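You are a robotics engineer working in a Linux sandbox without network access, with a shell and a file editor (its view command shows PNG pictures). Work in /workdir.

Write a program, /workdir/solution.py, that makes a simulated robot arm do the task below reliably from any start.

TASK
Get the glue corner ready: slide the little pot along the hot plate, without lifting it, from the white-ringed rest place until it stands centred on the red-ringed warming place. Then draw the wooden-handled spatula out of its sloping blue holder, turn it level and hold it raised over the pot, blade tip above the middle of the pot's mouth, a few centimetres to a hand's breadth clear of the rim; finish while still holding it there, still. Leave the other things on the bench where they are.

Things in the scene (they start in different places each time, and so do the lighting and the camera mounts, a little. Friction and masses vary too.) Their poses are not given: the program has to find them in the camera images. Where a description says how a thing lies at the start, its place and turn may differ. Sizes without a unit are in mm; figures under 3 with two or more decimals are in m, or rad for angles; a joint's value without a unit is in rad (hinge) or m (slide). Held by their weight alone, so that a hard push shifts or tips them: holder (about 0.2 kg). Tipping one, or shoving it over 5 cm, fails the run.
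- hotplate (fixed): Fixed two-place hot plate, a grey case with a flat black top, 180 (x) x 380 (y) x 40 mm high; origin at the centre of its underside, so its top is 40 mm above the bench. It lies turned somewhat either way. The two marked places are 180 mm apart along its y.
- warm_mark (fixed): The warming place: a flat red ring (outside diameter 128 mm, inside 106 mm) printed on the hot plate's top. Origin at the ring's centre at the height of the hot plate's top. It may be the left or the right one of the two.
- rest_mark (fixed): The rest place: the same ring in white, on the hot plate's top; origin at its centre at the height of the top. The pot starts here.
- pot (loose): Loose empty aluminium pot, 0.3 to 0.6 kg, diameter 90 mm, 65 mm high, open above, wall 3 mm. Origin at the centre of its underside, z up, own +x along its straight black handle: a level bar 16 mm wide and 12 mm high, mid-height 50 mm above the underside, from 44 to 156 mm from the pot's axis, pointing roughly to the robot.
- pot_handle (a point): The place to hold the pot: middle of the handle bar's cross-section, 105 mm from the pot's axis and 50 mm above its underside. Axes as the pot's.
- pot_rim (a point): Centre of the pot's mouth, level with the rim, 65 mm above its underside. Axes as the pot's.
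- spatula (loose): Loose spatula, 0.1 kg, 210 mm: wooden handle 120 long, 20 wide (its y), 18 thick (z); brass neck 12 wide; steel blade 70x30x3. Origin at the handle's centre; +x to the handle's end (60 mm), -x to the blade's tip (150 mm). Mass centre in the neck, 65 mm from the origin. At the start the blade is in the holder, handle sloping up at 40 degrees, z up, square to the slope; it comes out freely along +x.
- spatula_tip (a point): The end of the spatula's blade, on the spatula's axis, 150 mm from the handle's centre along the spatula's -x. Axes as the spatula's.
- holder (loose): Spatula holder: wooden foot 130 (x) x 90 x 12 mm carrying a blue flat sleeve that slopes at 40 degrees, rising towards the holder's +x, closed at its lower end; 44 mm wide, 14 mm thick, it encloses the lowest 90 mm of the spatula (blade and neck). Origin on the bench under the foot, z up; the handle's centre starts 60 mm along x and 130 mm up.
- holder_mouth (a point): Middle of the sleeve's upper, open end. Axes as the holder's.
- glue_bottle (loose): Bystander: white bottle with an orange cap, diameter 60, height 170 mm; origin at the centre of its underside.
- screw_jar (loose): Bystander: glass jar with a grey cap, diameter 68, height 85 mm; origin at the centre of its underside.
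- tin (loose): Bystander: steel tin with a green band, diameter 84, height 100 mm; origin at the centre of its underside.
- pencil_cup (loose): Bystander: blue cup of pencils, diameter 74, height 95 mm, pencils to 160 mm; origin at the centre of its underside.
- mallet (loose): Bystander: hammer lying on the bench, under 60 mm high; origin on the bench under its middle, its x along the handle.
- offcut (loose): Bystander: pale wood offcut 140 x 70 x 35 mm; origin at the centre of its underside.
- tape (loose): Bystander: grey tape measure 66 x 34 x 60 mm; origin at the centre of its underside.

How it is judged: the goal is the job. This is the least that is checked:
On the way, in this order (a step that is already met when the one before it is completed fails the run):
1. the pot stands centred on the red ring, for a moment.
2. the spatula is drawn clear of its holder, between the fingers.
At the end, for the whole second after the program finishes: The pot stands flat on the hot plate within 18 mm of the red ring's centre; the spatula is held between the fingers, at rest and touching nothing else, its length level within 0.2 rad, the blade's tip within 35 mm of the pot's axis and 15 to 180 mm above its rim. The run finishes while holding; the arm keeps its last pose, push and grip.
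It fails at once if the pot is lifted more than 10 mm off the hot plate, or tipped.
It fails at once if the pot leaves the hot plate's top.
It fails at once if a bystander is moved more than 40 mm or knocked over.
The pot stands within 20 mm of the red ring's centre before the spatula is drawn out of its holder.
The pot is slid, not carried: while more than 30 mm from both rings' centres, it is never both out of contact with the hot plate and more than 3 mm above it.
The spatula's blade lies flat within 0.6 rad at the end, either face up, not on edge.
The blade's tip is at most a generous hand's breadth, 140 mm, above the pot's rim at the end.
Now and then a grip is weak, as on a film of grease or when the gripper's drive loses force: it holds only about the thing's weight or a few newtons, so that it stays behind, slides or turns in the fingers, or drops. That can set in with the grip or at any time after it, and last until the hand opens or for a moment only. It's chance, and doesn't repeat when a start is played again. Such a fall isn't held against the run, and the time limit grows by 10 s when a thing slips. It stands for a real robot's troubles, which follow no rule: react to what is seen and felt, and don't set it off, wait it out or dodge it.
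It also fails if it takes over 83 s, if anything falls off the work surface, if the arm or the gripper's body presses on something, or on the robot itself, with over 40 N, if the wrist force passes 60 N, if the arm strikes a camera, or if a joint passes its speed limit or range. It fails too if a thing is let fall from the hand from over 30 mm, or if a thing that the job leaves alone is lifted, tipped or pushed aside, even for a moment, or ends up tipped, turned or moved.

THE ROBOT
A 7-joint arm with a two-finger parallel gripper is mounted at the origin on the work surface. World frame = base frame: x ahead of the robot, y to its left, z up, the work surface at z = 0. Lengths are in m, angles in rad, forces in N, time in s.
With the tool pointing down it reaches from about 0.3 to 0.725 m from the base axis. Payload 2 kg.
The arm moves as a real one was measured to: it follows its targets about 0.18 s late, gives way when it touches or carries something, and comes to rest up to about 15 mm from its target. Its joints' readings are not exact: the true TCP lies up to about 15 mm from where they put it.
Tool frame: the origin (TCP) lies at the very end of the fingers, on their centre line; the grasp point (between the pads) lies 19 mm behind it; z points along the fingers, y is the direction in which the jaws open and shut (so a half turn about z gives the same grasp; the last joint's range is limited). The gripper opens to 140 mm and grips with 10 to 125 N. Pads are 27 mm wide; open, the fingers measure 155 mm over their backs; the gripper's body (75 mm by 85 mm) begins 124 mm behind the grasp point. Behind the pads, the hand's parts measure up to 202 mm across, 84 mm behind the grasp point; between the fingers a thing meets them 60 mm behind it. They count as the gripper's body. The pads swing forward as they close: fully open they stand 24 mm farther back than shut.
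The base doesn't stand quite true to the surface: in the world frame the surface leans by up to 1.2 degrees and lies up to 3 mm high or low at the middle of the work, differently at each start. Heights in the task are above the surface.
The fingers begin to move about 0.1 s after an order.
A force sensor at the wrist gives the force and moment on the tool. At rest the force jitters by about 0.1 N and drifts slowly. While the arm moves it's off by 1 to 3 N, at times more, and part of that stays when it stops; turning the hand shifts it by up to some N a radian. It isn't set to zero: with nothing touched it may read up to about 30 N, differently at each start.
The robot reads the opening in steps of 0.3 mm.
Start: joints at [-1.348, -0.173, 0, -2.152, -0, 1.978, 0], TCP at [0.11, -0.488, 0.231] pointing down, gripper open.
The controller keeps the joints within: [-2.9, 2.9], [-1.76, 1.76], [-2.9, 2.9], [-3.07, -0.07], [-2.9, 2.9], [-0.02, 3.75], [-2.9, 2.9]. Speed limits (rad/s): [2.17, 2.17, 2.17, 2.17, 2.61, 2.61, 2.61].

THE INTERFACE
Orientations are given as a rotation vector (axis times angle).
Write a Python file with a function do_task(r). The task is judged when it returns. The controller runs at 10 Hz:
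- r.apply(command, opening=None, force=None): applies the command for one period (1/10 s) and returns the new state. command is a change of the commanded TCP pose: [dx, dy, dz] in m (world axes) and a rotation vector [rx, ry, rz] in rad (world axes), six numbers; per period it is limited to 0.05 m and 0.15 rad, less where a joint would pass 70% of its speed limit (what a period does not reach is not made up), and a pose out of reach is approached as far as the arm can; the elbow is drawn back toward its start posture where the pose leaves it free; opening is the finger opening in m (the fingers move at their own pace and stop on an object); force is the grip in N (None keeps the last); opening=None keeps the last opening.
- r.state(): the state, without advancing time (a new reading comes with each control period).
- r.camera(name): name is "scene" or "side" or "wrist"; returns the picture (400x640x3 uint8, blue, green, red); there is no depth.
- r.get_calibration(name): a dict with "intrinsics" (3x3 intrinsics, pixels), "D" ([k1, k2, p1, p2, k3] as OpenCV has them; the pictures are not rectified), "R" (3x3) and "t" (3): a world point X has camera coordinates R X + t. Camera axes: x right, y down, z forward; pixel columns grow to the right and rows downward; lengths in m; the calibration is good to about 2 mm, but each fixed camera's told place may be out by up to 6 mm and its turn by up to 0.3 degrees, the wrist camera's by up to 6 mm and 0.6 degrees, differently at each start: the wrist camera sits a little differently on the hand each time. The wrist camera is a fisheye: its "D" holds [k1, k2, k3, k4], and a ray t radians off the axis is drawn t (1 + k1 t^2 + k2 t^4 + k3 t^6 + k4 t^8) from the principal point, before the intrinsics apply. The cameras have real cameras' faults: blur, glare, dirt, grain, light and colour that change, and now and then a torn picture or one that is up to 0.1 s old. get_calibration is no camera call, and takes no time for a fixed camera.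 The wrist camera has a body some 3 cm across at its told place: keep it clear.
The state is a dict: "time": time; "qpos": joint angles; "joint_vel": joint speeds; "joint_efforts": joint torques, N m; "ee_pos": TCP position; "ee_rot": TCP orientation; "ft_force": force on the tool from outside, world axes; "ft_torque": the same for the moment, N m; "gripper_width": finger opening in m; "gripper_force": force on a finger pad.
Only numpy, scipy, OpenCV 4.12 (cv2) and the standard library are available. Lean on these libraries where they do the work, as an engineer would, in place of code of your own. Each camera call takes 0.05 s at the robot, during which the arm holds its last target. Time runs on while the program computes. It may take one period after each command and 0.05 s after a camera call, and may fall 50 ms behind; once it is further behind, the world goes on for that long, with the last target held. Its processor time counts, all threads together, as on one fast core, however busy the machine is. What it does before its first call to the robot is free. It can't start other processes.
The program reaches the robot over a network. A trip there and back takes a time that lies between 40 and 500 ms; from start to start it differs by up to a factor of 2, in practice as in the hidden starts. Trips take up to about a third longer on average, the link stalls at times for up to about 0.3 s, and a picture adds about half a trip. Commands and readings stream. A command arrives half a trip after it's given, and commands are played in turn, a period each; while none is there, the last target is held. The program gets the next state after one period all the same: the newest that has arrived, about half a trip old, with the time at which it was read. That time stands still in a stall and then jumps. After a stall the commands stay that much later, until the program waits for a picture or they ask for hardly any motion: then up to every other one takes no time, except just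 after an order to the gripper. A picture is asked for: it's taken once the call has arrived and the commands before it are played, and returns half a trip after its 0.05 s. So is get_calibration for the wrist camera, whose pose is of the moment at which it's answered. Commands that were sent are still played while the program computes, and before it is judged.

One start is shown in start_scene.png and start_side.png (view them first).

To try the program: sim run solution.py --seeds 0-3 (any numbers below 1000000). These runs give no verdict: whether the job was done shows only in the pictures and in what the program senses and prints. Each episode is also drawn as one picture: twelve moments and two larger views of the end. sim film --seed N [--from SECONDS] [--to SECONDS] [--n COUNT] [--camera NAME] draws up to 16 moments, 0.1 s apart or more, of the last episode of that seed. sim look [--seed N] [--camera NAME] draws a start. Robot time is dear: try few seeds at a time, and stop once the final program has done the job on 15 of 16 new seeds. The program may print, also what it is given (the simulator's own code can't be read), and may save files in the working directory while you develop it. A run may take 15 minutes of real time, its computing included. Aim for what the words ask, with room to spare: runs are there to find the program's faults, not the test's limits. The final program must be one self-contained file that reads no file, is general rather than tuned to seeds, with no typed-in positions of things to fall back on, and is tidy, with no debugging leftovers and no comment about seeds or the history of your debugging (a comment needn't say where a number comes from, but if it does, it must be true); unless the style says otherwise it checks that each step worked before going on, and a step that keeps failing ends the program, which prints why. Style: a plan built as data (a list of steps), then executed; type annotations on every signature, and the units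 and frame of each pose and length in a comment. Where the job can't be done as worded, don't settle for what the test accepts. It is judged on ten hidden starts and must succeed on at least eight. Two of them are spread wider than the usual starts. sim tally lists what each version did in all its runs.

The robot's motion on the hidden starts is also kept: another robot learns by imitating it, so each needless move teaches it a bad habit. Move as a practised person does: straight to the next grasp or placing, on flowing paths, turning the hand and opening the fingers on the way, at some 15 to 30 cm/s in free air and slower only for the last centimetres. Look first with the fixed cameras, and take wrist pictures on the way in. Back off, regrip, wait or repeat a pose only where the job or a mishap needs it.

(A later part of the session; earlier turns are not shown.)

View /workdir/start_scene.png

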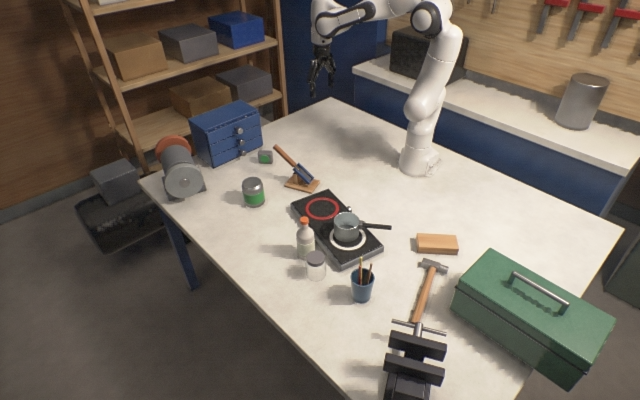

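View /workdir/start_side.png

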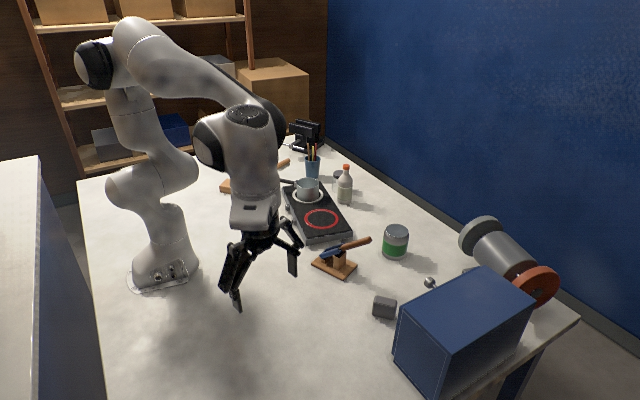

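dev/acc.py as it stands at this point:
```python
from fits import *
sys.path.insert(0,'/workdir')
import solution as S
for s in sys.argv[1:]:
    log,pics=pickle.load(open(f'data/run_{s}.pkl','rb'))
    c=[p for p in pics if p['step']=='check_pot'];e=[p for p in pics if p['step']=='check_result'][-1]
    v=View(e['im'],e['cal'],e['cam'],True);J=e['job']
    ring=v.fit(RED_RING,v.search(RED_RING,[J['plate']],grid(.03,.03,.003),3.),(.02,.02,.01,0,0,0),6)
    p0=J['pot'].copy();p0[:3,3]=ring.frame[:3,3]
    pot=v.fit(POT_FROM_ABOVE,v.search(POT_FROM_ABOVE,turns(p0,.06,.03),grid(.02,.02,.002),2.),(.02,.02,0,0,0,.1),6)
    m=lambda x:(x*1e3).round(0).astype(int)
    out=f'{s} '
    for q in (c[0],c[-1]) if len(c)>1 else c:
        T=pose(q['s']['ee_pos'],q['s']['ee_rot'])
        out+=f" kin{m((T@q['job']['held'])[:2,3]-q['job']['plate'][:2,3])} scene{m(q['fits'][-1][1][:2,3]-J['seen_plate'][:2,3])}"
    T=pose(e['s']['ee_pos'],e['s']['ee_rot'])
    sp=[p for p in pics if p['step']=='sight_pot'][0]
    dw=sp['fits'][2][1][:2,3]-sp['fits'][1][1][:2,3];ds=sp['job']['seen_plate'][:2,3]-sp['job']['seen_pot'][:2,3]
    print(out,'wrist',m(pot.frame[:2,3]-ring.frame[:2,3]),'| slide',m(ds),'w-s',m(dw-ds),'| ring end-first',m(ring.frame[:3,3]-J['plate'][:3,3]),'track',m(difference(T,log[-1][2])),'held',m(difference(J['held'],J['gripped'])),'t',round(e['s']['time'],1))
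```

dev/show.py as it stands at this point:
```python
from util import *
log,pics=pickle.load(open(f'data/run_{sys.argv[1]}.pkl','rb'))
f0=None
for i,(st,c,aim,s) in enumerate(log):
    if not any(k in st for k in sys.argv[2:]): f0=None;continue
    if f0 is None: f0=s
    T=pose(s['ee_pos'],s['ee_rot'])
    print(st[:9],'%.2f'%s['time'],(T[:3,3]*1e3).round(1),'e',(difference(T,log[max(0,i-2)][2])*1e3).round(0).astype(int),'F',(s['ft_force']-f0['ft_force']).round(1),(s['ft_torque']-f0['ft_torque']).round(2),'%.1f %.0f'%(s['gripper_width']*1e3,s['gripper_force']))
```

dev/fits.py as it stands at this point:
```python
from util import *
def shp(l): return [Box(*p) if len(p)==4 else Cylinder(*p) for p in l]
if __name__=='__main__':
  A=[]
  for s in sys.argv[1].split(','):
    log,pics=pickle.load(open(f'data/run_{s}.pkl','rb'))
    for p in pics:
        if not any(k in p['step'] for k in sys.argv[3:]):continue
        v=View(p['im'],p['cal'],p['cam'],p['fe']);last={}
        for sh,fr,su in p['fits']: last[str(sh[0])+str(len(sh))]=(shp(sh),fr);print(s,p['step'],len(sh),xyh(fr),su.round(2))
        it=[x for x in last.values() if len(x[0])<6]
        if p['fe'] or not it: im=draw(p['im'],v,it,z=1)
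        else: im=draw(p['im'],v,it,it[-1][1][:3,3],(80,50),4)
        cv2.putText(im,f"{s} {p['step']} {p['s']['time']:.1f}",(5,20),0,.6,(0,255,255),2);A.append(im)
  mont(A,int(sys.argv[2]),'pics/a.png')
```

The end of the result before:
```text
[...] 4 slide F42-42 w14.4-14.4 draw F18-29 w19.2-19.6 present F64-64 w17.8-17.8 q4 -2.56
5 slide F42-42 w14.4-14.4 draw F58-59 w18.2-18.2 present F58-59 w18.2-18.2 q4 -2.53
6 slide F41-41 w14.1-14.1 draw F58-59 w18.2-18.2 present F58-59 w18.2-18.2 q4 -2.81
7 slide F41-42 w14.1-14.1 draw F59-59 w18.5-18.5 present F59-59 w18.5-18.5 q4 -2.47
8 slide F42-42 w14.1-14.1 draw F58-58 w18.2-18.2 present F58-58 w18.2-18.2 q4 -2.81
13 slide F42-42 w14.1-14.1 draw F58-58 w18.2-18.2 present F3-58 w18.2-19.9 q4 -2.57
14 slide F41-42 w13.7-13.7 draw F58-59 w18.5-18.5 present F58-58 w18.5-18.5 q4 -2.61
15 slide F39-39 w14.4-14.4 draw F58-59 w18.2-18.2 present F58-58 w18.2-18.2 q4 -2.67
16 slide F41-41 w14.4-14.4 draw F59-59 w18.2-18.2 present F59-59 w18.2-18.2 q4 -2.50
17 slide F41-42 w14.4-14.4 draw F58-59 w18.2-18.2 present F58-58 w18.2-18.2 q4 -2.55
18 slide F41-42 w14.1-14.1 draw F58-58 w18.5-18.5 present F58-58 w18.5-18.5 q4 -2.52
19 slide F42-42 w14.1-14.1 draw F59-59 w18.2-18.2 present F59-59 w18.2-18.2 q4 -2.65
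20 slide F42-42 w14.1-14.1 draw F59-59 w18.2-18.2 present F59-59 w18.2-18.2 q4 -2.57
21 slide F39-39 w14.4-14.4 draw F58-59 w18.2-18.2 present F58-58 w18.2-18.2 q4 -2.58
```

```bash
cd /workdir; python3 dev/acc.py $(seq 14 21); ls -la data/run_13.pkl; python3 dev/show.py 4 grip_sp draw pres | sed -n 14,42p | cut -c1-16,80-; sim film --seed 13 --from 16 --to 48 --n 16 --camera wrist; sim film --seed 13 --from 16 --to 48 --n 16
```

```text
14  kin[-1 -3] scene[0 1] wrist [ 5 -2] | slide [  29 -168] w-s [9 3] | ring end-first [-14 -11  -6] track [  4   2   1  -7  11 -26] held [ -2   0   6   0 -39   0] t 21.6
15  kin[-6 -5] scene[1 2] wrist [ 1 -8] | slide [ -74 -164] w-s [6 0] | ring end-first [-18  -8  -9] track [  0   2   2  -1   7 -20] held [ -2   0   8   0 -46   7] t 23.6
16  kin[ 2 -4] scene[0 0] wrist [ -8 -14] | slide [-97 178] w-s [-4  1] | ring end-first [ 1 -5 -2] track [ 1  1 -1 -6  1  6] held [ -4   0   0   0 -42  15] t 20.3
17  kin[5 1] scene[ 0 -1] kin[-1 -2] scene[0 0] wrist [-5 -4] | slide [  42 -190] w-s [4 1] | ring end-first [ -9 -11  -5] track [ -3  -4   5 -23   3  30] held [ -1   0  -1   0 -11   3] t 22.9
18  kin[ 2 -3] scene[0 1] wrist [ 7 -4] | slide [  20 -110] w-s [3 3] | ring end-first [-8 -8 -8] track [ -2  -7   1 -26   3  34] held [ -1   1   0   0 -61  12] t 19.4
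19  kin[-3  2] scene[0 1] wrist [2 0] | slide [ -46 -187] w-s [4 1] | ring end-first [-12  -7  -7] track [ -2  -6   0 -22   8  31] held [  0   0   2   0 -45   9] t 19.9
20  kin[ 0 -3] scene[1 0] wrist [ 2 -5] | slide [-10 -66] w-s [ 3 -1] | ring end-first [-11  -9  -7] track [ 2  1  0 -6  2  7] held [ -4   0   0   0 -22   6] t 20.5
21  kin[-3 -2] scene[0 0] wrist [2 2] | slide [  19 -169] w-s [5 3] | ring end-first [-12 -14  -9] track [  2   1   3  -4   3 -16] held [  1   0  -1   0 -45   6] t 24.2
-rw-r--r-- 1 agent agent 6297077 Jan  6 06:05 data/run_13.pkl
grip_spat 15.98  [ 0.03 -0.02 -0.01] 75.1 0
grip_spat 16.14 0.01 -0.04 -0.01] 75.1 0
grip_spat 16.24  [ 0.01 -0.03 -0.02] 54.9 0
grip_spat 16.34  [0.15 0.1  0.04] 29.8 0
grip_spat 16.44  [ 0.02  0.17 -0.01] 18.2 59
grip_spat 16.55  [-0.06  0.17 -0.01] 18.2 59
draw_spat 16.64  [-0.05  0.1  -0.01] 19.2 29
draw_spat 16.74  [-0.06  0.17 -0.01] 19.6 19
draw_spat 16.84  [-0.11  0.2  -0.03] 19.6 18
draw_spat 16.94  [-0.09  0.36 -0.01] 19.6 18
draw_spat 17.05  -0.3] [-0.08  0.32 -0.02] 19.6 18
draw_spat 17.15  -0.6] [-0.06  0.25 -0.02] 19.6 18
draw_spat 17.24  -0.5] [-0.03  0.19 -0.01] 19.6 18
draw_spat 17.35 .4] [-0.02  0.18 -0.01] 19.6 18
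draw_spat 17.44  -0.9] [-0.03  0.18 -0.  ] 19.6 18
draw_spat 17.54  -0.3] [-0.04  0.18 -0.02] 19.6 18
draw_spat 17.63  -0.9] [-0.06  0.18 -0.01] 19.6 18
draw_spat 17.74  -0.1] [-0.03  0.12 -0.01] 19.6 18
present_s 18.23  [-0.03  0.09 -0.  ] 17.8 64
present_s 18.32  [-0.03  0.09 -0.  ] 17.8 64
present_s 18.43  [-0.04  0.11  0.01] 17.8 64
present_s 18.53  [-0.03  0.11  0.  ] 17.8 64
present_s 18.61  [-0.04  0.1   0.  ] 17.8 64
present_s 18.73  -1.2] [-0.07  0.05 -0.03] 17.8 64
present_s 18.82  -3.8] [-0.01 -0.05 -0.04] 17.8 64
present_s 18.92  [ 0.07 -0.17 -0.02] 17.8 64
present_s 19.02 0.16 -0.29  0.01] 17.8 64
present_s 19.13  [ 0.23 -0.37  0.02] 17.8 64
present_s 19.23  [ 0.24 -0.43  0.02] 17.8 64
picture: /workdir/pics/part_1_13.png
picture: /workdir/pics/part_2_13.png
```

View /workdir/pics/part_1_13.png

View /workdir/pics/part_2_13.png

```bash
cd /workdir; python3 dev/fits.py 14,15,16,17 4 sight_pot check_pot check_res | grep -v "result 3"
```

View /workdir/pics/a.png

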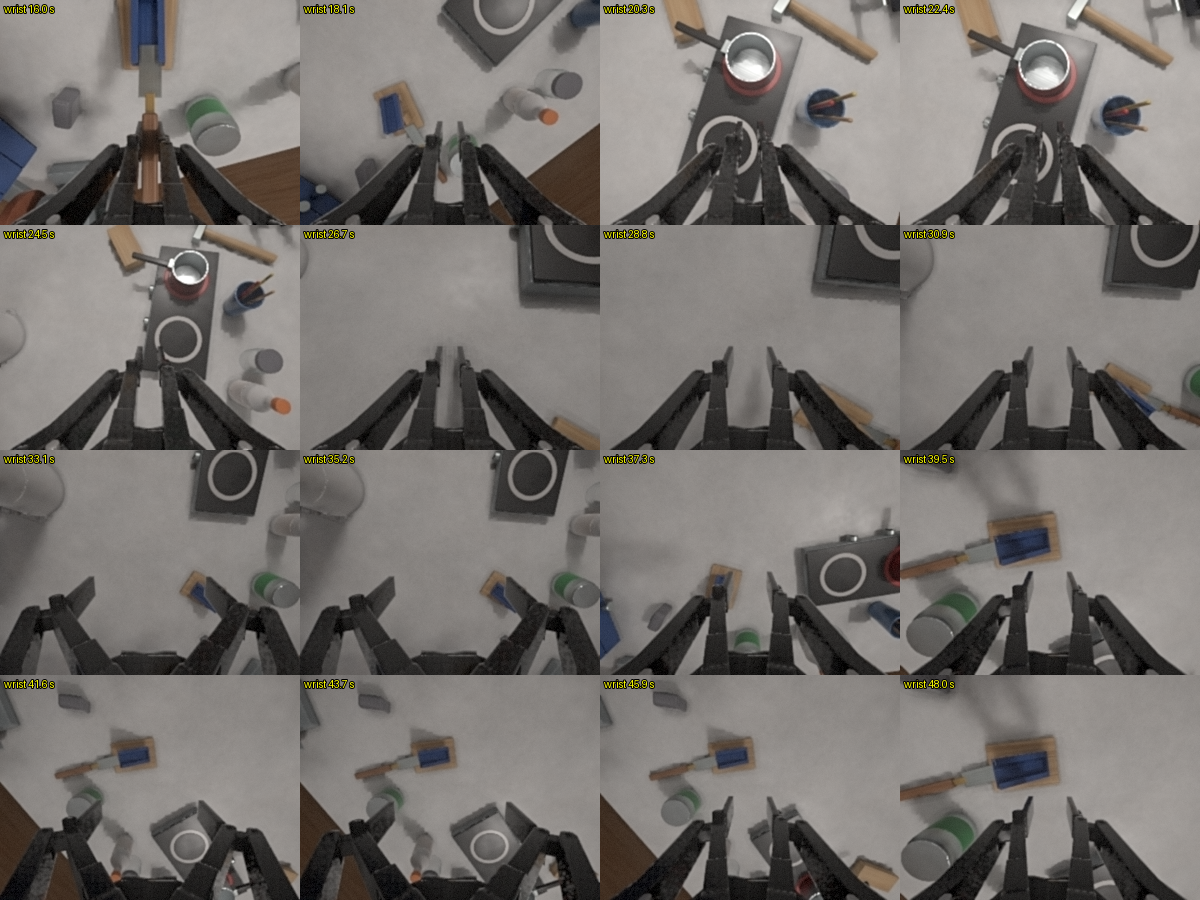

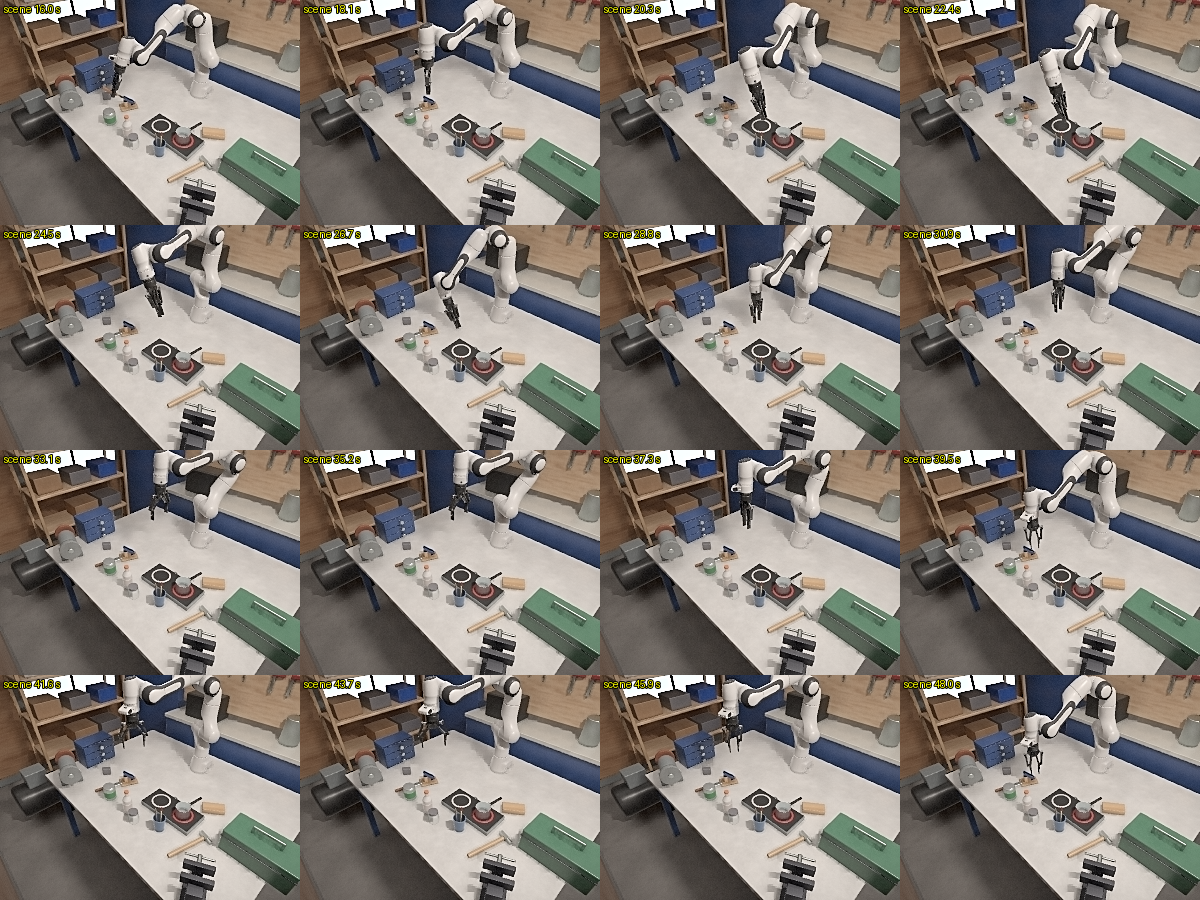

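```text
14 sight_pot 6 [0.5319 0.2249 0.0451 2.9125] [0.14 0.34 0.08 0.03 0.53 0.57]
14 sight_pot 2 [0.5271 0.2227 0.0439 2.883 ] [0.74 0.41]
14 sight_pot 4 [0.565  0.0578 0.0453 1.845 ] [0.08 0.03 0.51 0.54]
14 check_pot 2 [0.5617 0.071  0.04   2.8662] [0.59 0.52]
14 check_pot 2 [0.5529 0.0709 0.04   1.8207] [0.6  0.45]
14 check_result 2 [0.5567 0.0471 0.0339 2.8667] [0.66 0.37]
14 check_result 2 [0.5563 0.048  0.0312 2.871 ] [0.68 0.42]
14 check_result 2 [0.5557 0.049  0.0318 2.8755] [0.74 0.39]
15 sight_pot 6 [0.5642 0.2016 0.0457 2.6615] [0.13 0.44 0.3  0.37 0.59 0.4 ]
15 sight_pot 2 [0.5597 0.2006 0.0454 2.6378] [0.86 0.58]
15 sight_pot 4 [0.4921 0.0373 0.0454 1.1109] [0.3  0.36 0.57 0.37]
15 check_pot 2 [0.4813 0.049  0.04   2.6313] [0.57 0.53]
15 check_pot 2 [0.4742 0.0529 0.04   1.099 ] [0.57 0.49]
15 check_result 2 [0.4756 0.023  0.033  2.6027] [0.61 0.43]
15 check_result 2 [0.4752 0.0236 0.0305 2.6077] [0.65 0.46]
15 check_result 2 [0.475  0.0254 0.03   2.6105] [0.73 0.49]
16 sight_pot 6 [ 0.6361  0.1102  0.0439 -2.7938] [0.13 0.47 0.77 0.71 0.47 0.52]
16 sight_pot 2 [ 0.6363  0.1074  0.0424 -2.8152] [0.18 0.59]
16 sight_pot 4 [ 0.5356  0.2857  0.0419 -1.1128] [0.78 0.71 0.44 0.48]
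16 check_pot 2 [ 0.5327  0.2934  0.04   -2.8548] [0.57 0.44]
16 check_pot 2 [ 0.5351  0.3042  0.04   -1.1351] [0.62 0.48]
16 check_result 2 [ 0.5307  0.2813  0.043  -2.8756] [0.07 0.24]
17 sight_pot 6 [ 0.5486  0.2626  0.0491 -2.592 ] [0.25 0.58 0.72 0.75 0.48 0.47]
17 sight_pot 2 [ 0.5461  0.2615  0.0474 -2.5889] [0.57 0.62]
17 sight_pot 4 [0.5917 0.0728 0.0495 1.9031] [0.72 0.75 0.46 0.43]
17 check_pot 2 [ 0.5936  0.0786  0.04   -2.619 ] [0.64 0.56]
17 check_pot 2 [0.58   0.0753 0.04   1.8972] [0.55 0.49]
17 check_pot 2 [ 0.5944  0.0796  0.04   -2.6184] [0.67 0.57]
17 check_pot 2 [0.5802 0.0753 0.04   1.8972] [0.55 0.5 ]
17 check_pot 2 [ 0.5848  0.076   0.04   -2.6191] [0.72 0.55]
17 check_pot 2 [0.5798 0.0754 0.04   1.8972] [0.58 0.5 ]
17 check_result 2 [ 0.5785  0.0612  0.0374 -2.5992] [0.71 0.45]
```

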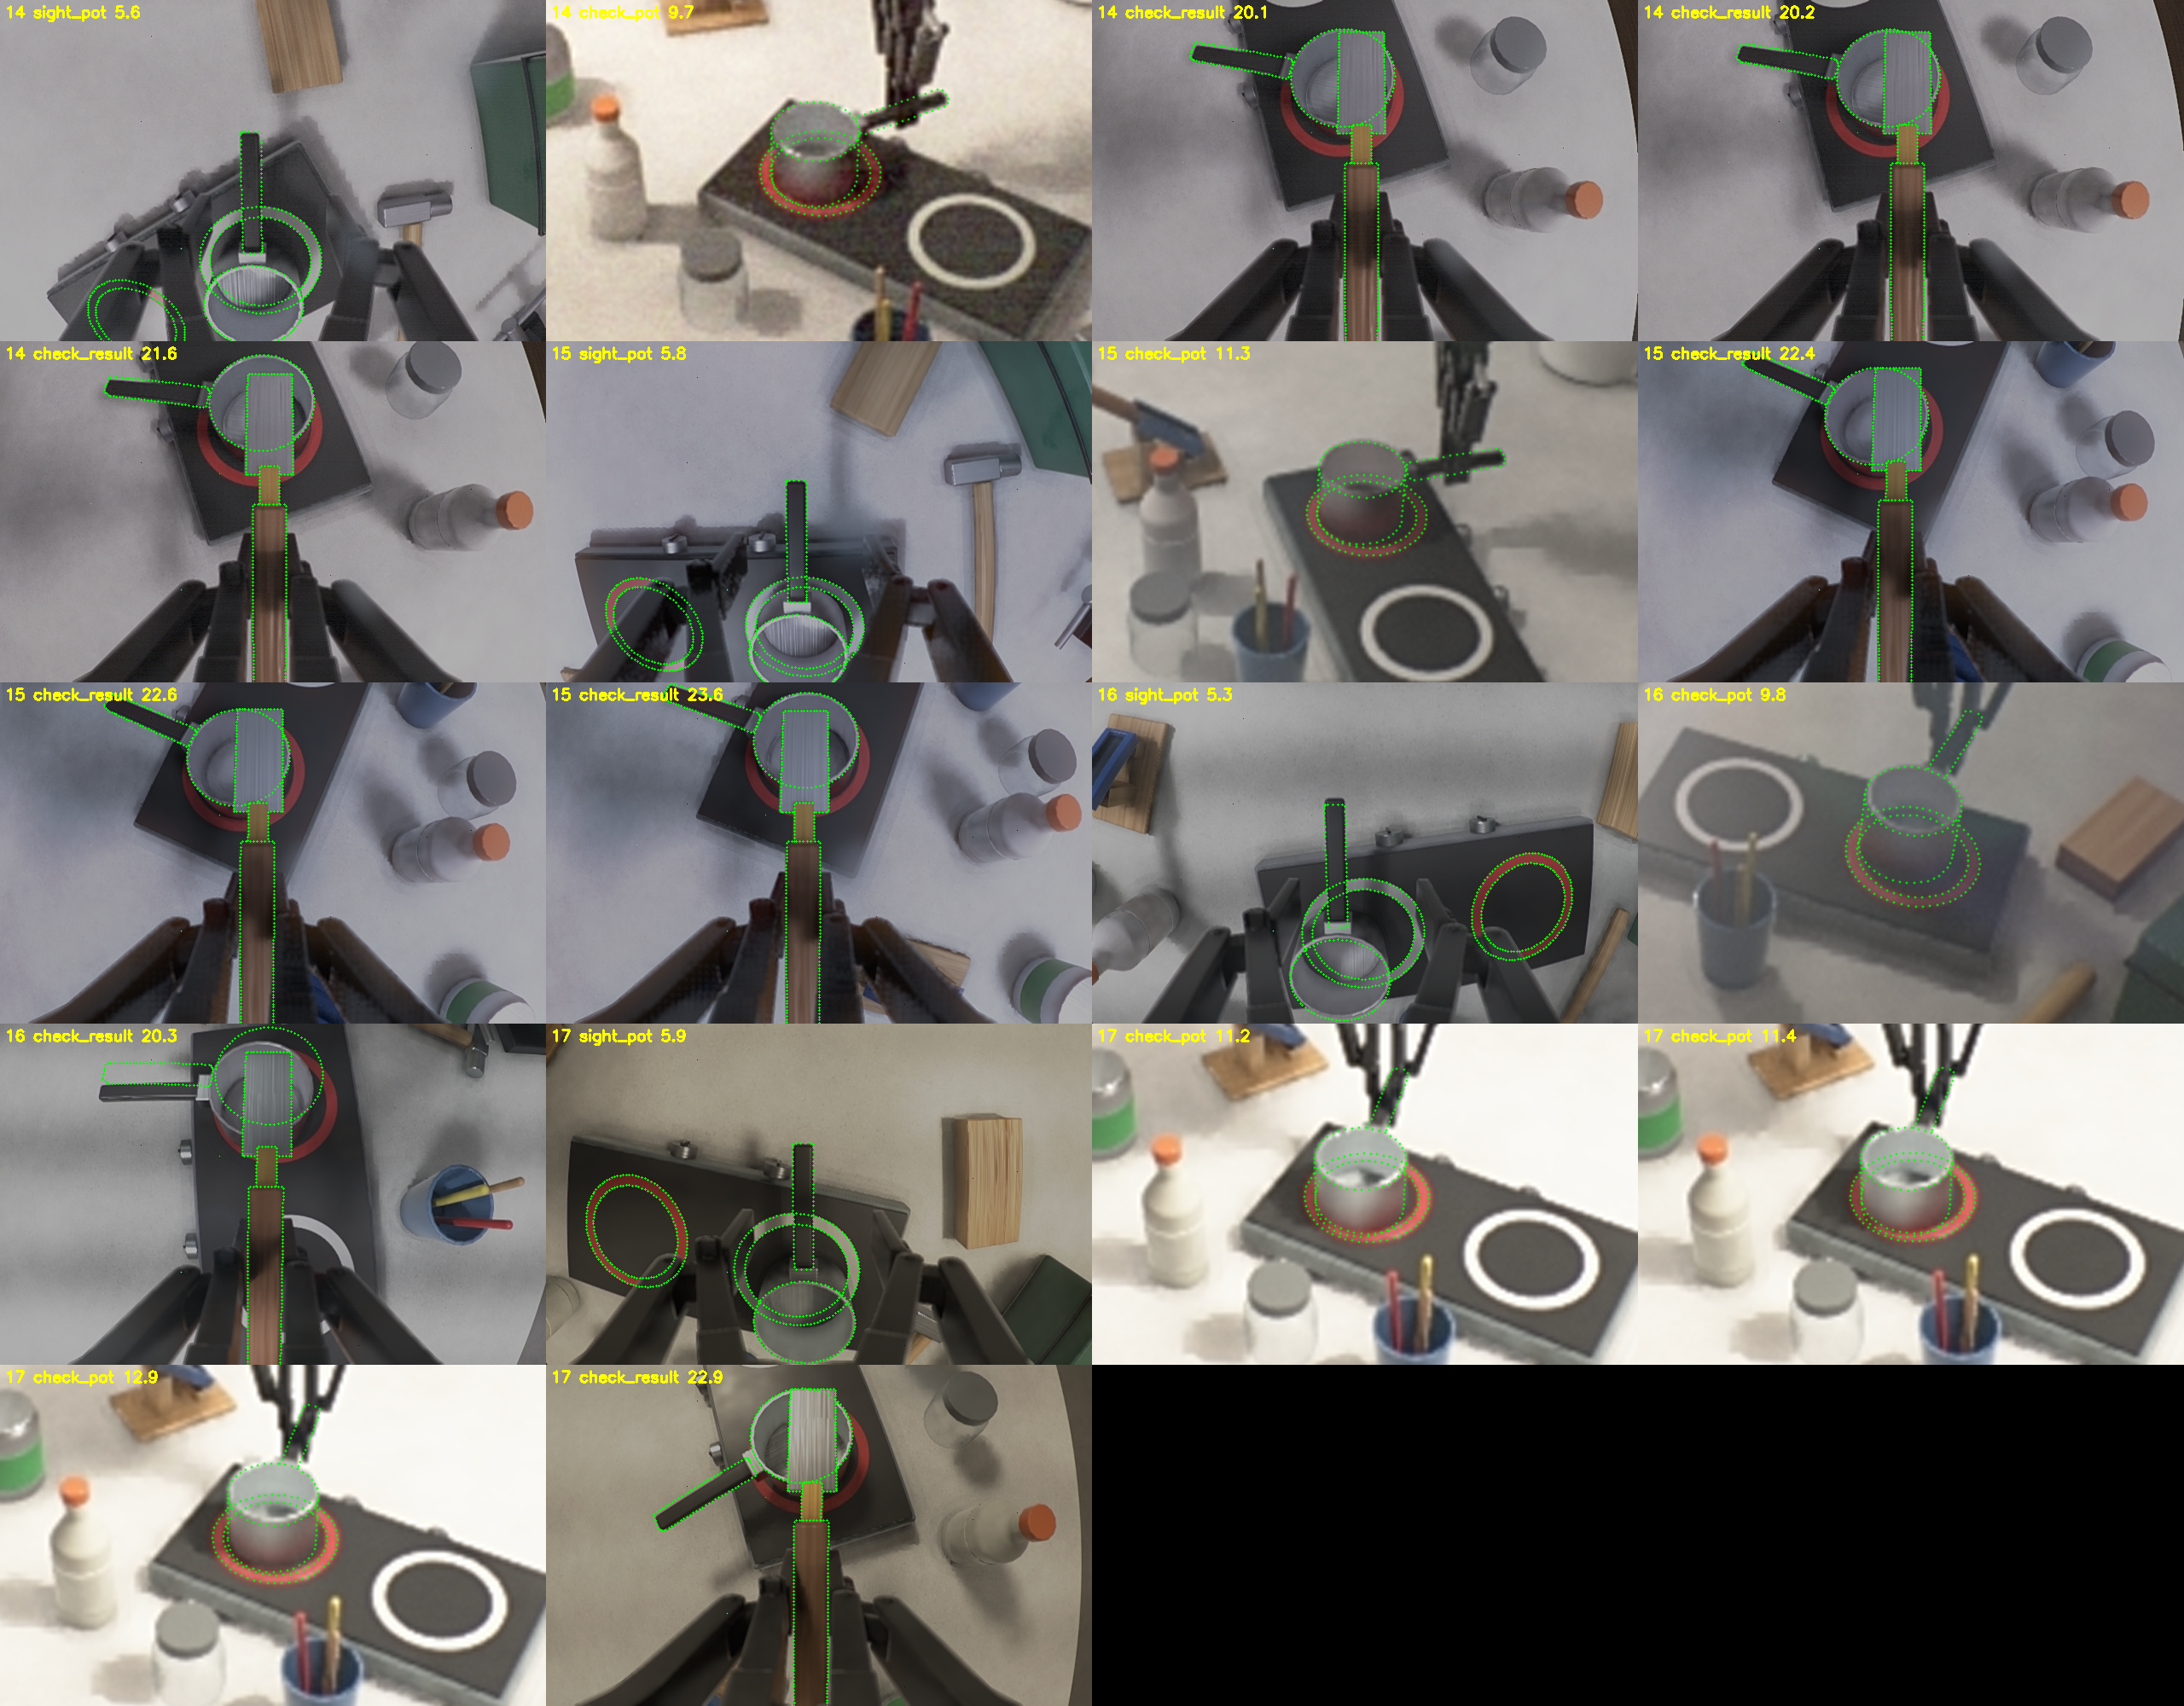

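```bash
cd /workdir; cat > dev/t5.py <<'E'
from fits import *
m=lambda x:(x*1e3).round(1)
def rel(v,pl,po,fe):
    r=v.fit(RED_RING,v.search(RED_RING,[pl],grid(.03,.03,.002),3. if fe else 1.3),(.02,.02,.01*fe,0,0,0),5 if fe else 3).frame
    p=po.copy();p[:3,3]=r[:3,3];sh=POT_FROM_ABOVE if fe else POT
    f=v.fit(sh,v.search(sh,turns(p,.06,.03),grid(.016,.016,.002),1.3),ON_BENCH,3)
    return m((f.frame-r)[:2,3])
for s in (0,1,2):
    log,pics=pickle.load(open(f'data/run_{s}.pkl','rb'))
    print(s,'wrist,side,scene',[rel(View(p['im'],p['cal'],p['cam'],p['fe']),p['job']['seen_plate'],p['job']['seen_pot'],p['fe']) for p in pics[-3:]])
D=[]
for s in range(20):
    d=pickle.load(open(f'data/start_{s}.pkl','rb'));v=mkview(d,'scene');pl=find_plate(v);F=(.01,.01,0,0,0,0)
    a=v.fit(RED_RING,pl,F,3).frame;b=v.fit(ring(0,LIGHT),pl,F,3).frame;c=v.fit(RINGS[2:],pl,F,3).frame
    po=find_pot(v,pl);r=v.fit([POT_FROM_ABOVE[0]],po,F,3).frame;h=v.fit(POT[1:],po,F,3).frame
    D.append(np.r_[m((b-a)[:2,3]),m((c-a)[:2,3]),m((r-po)[:2,3]),m((h-po)[:2,3])])
print(np.mean(D,0),np.std(D,0))
# pot in plate frame: wrist vs scene
for s in [*range(3,11),12,*range(14,22)]:
    log,pics=pickle.load(open(f'data/run_{s}.pkl','rb'));p=[p for p in pics if p['step']=='sight_pot'][0];v=View(p['im'],p['cal'],p['cam'],True);J=p['job']
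    rough=p['fits'][0][1];pop=np.linalg.inv(J['seen_pot'])@J['seen_plate']
    rg=v.fit(RINGS,rough@pop,(.006,.006,.006,0,0,.03),6);g=rg.frame@np.linalg.inv(pop)
    po=v.fit(POT_FROM_ABOVE,v.search(POT_FROM_ABOVE,turns(g,.08,.02),grid(.012,.012,.0012),1.3),(.003,.003,0,0,0,.03),4)
    print(s,m((po.frame-g)[:2,3]),po.support.round(2),rg.support.round(2),'yaw %.3f base %.3f'%(heading(rg.frame)-heading(J['seen_plate']),bearing(g)-bearing(J['seen_pot'])),'old',m((p['fits'][1][1]-p['fits'][2][1]@np.linalg.inv(pop))[:2,3]))
E
python3 dev/t5.py
```

```text
0 wrist,side,scene [array([-7.9, -4.4]), array([-16. , -16.6]), array([-6.8, -4.8])]
1 wrist,side,scene [array([-5.2, -1.3]), array([-3. , -8.5]), array([-4.3,  1.1])]
2 wrist,side,scene [array([ 0.7, -1.5]), array([ 4.7, -7.7]), array([ 5.9, -1.6])]
[-0.05  -0.28  -0.06  -0.26   0.49   0.33   0.835  0.045] [0.45   0.3723 0.9441 1.7656 1.7515 1.1731 1.338  0.5705]
3 [-4.8 -0.6] [0.62 0.48] [0.53 0.54 0.45 0.49] yaw 0.019 base -0.017 old [-5.1 -0.7]
4 [-2.5  0.2] [0.55 0.41] [0.22 0.36 0.47 0.47] yaw 0.020 base -0.016 old [-0.9  0.2]
5 [-1.9  1.2] [0.52 0.52] [0.22 0.28 0.43 0.39] yaw -0.009 base -0.005 old [-0.4  0.9]
6 [-1.7  0. ] [0.62 0.5 ] [0.55 0.51 0.62 0.56] yaw 0.018 base -0.006 old [-0.3 -1. ]
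7 [-6.1 -1.8] [0.73 0.55] [0.3  0.23 0.37 0.24] yaw 0.021 base -0.015 old [-5.3 -1.7]
8 [-4.  -1.2] [0.56 0.54] [0.57 0.57 0.56 0.6 ] yaw 0.011 base -0.004 old [-2.1 -1. ]
9 [1.4 1.2] [0.63 0.53] [0.57 0.55 0.52 0.54] yaw 0.021 base -0.025 old [2.5 1.6]
10 [-1.4 -0.5] [0.62 0.6 ] [0.24 0.23 0.28 0.32] yaw 0.010 base -0.026 old [ 0.3 -0.4]
12 [-5.3  0.7] [0.71 0.55] [0.3  0.2  0.13 0.15] yaw 0.044 base -0.023 old [-3.8  0.3]
14 [-5.6 -2.1] [0.71 0.4 ] [0.09 0.04 0.51 0.55] yaw 0.027 base -0.026 old [-4.9 -2.3]
15 [-4.4 -1. ] [0.87 0.58] [0.3  0.37 0.57 0.37] yaw 0.012 base -0.031 old [-4.3 -1.1]
16 [-4.8 -4.9] [0.74 0.73] [0.78 0.71 0.44 0.48] yaw 0.022 base -0.027 old [ 0.2 -2.9]
17 [-3.2 -1.6] [0.57 0.56] [0.72 0.75 0.46 0.43] yaw 0.006 base -0.013 old [-2.4 -1.1]
18 [-4.9 -2.6] [0.56 0.44] [0.51 0.49 0.21 0.24] yaw 0.023 base -0.023 old [-0.9 -2.3]
19 [-4.3 -0.7] [0.79 0.57] [0.55 0.56 0.45 0.42] yaw 0.001 base -0.019 old [-3.3 -0.8]
20 [-2.3  0.7] [0.76 0.45] [0.16 0.11 0.56 0.48] yaw 0.031 base -0.020 old [-0.9  0.4]
21 [-4.4 -1.4] [0.59 0.44] [0.05 0.06 0.52 0.51] yaw 0.022 base -0.012 old [-2.1 -2.5]
```

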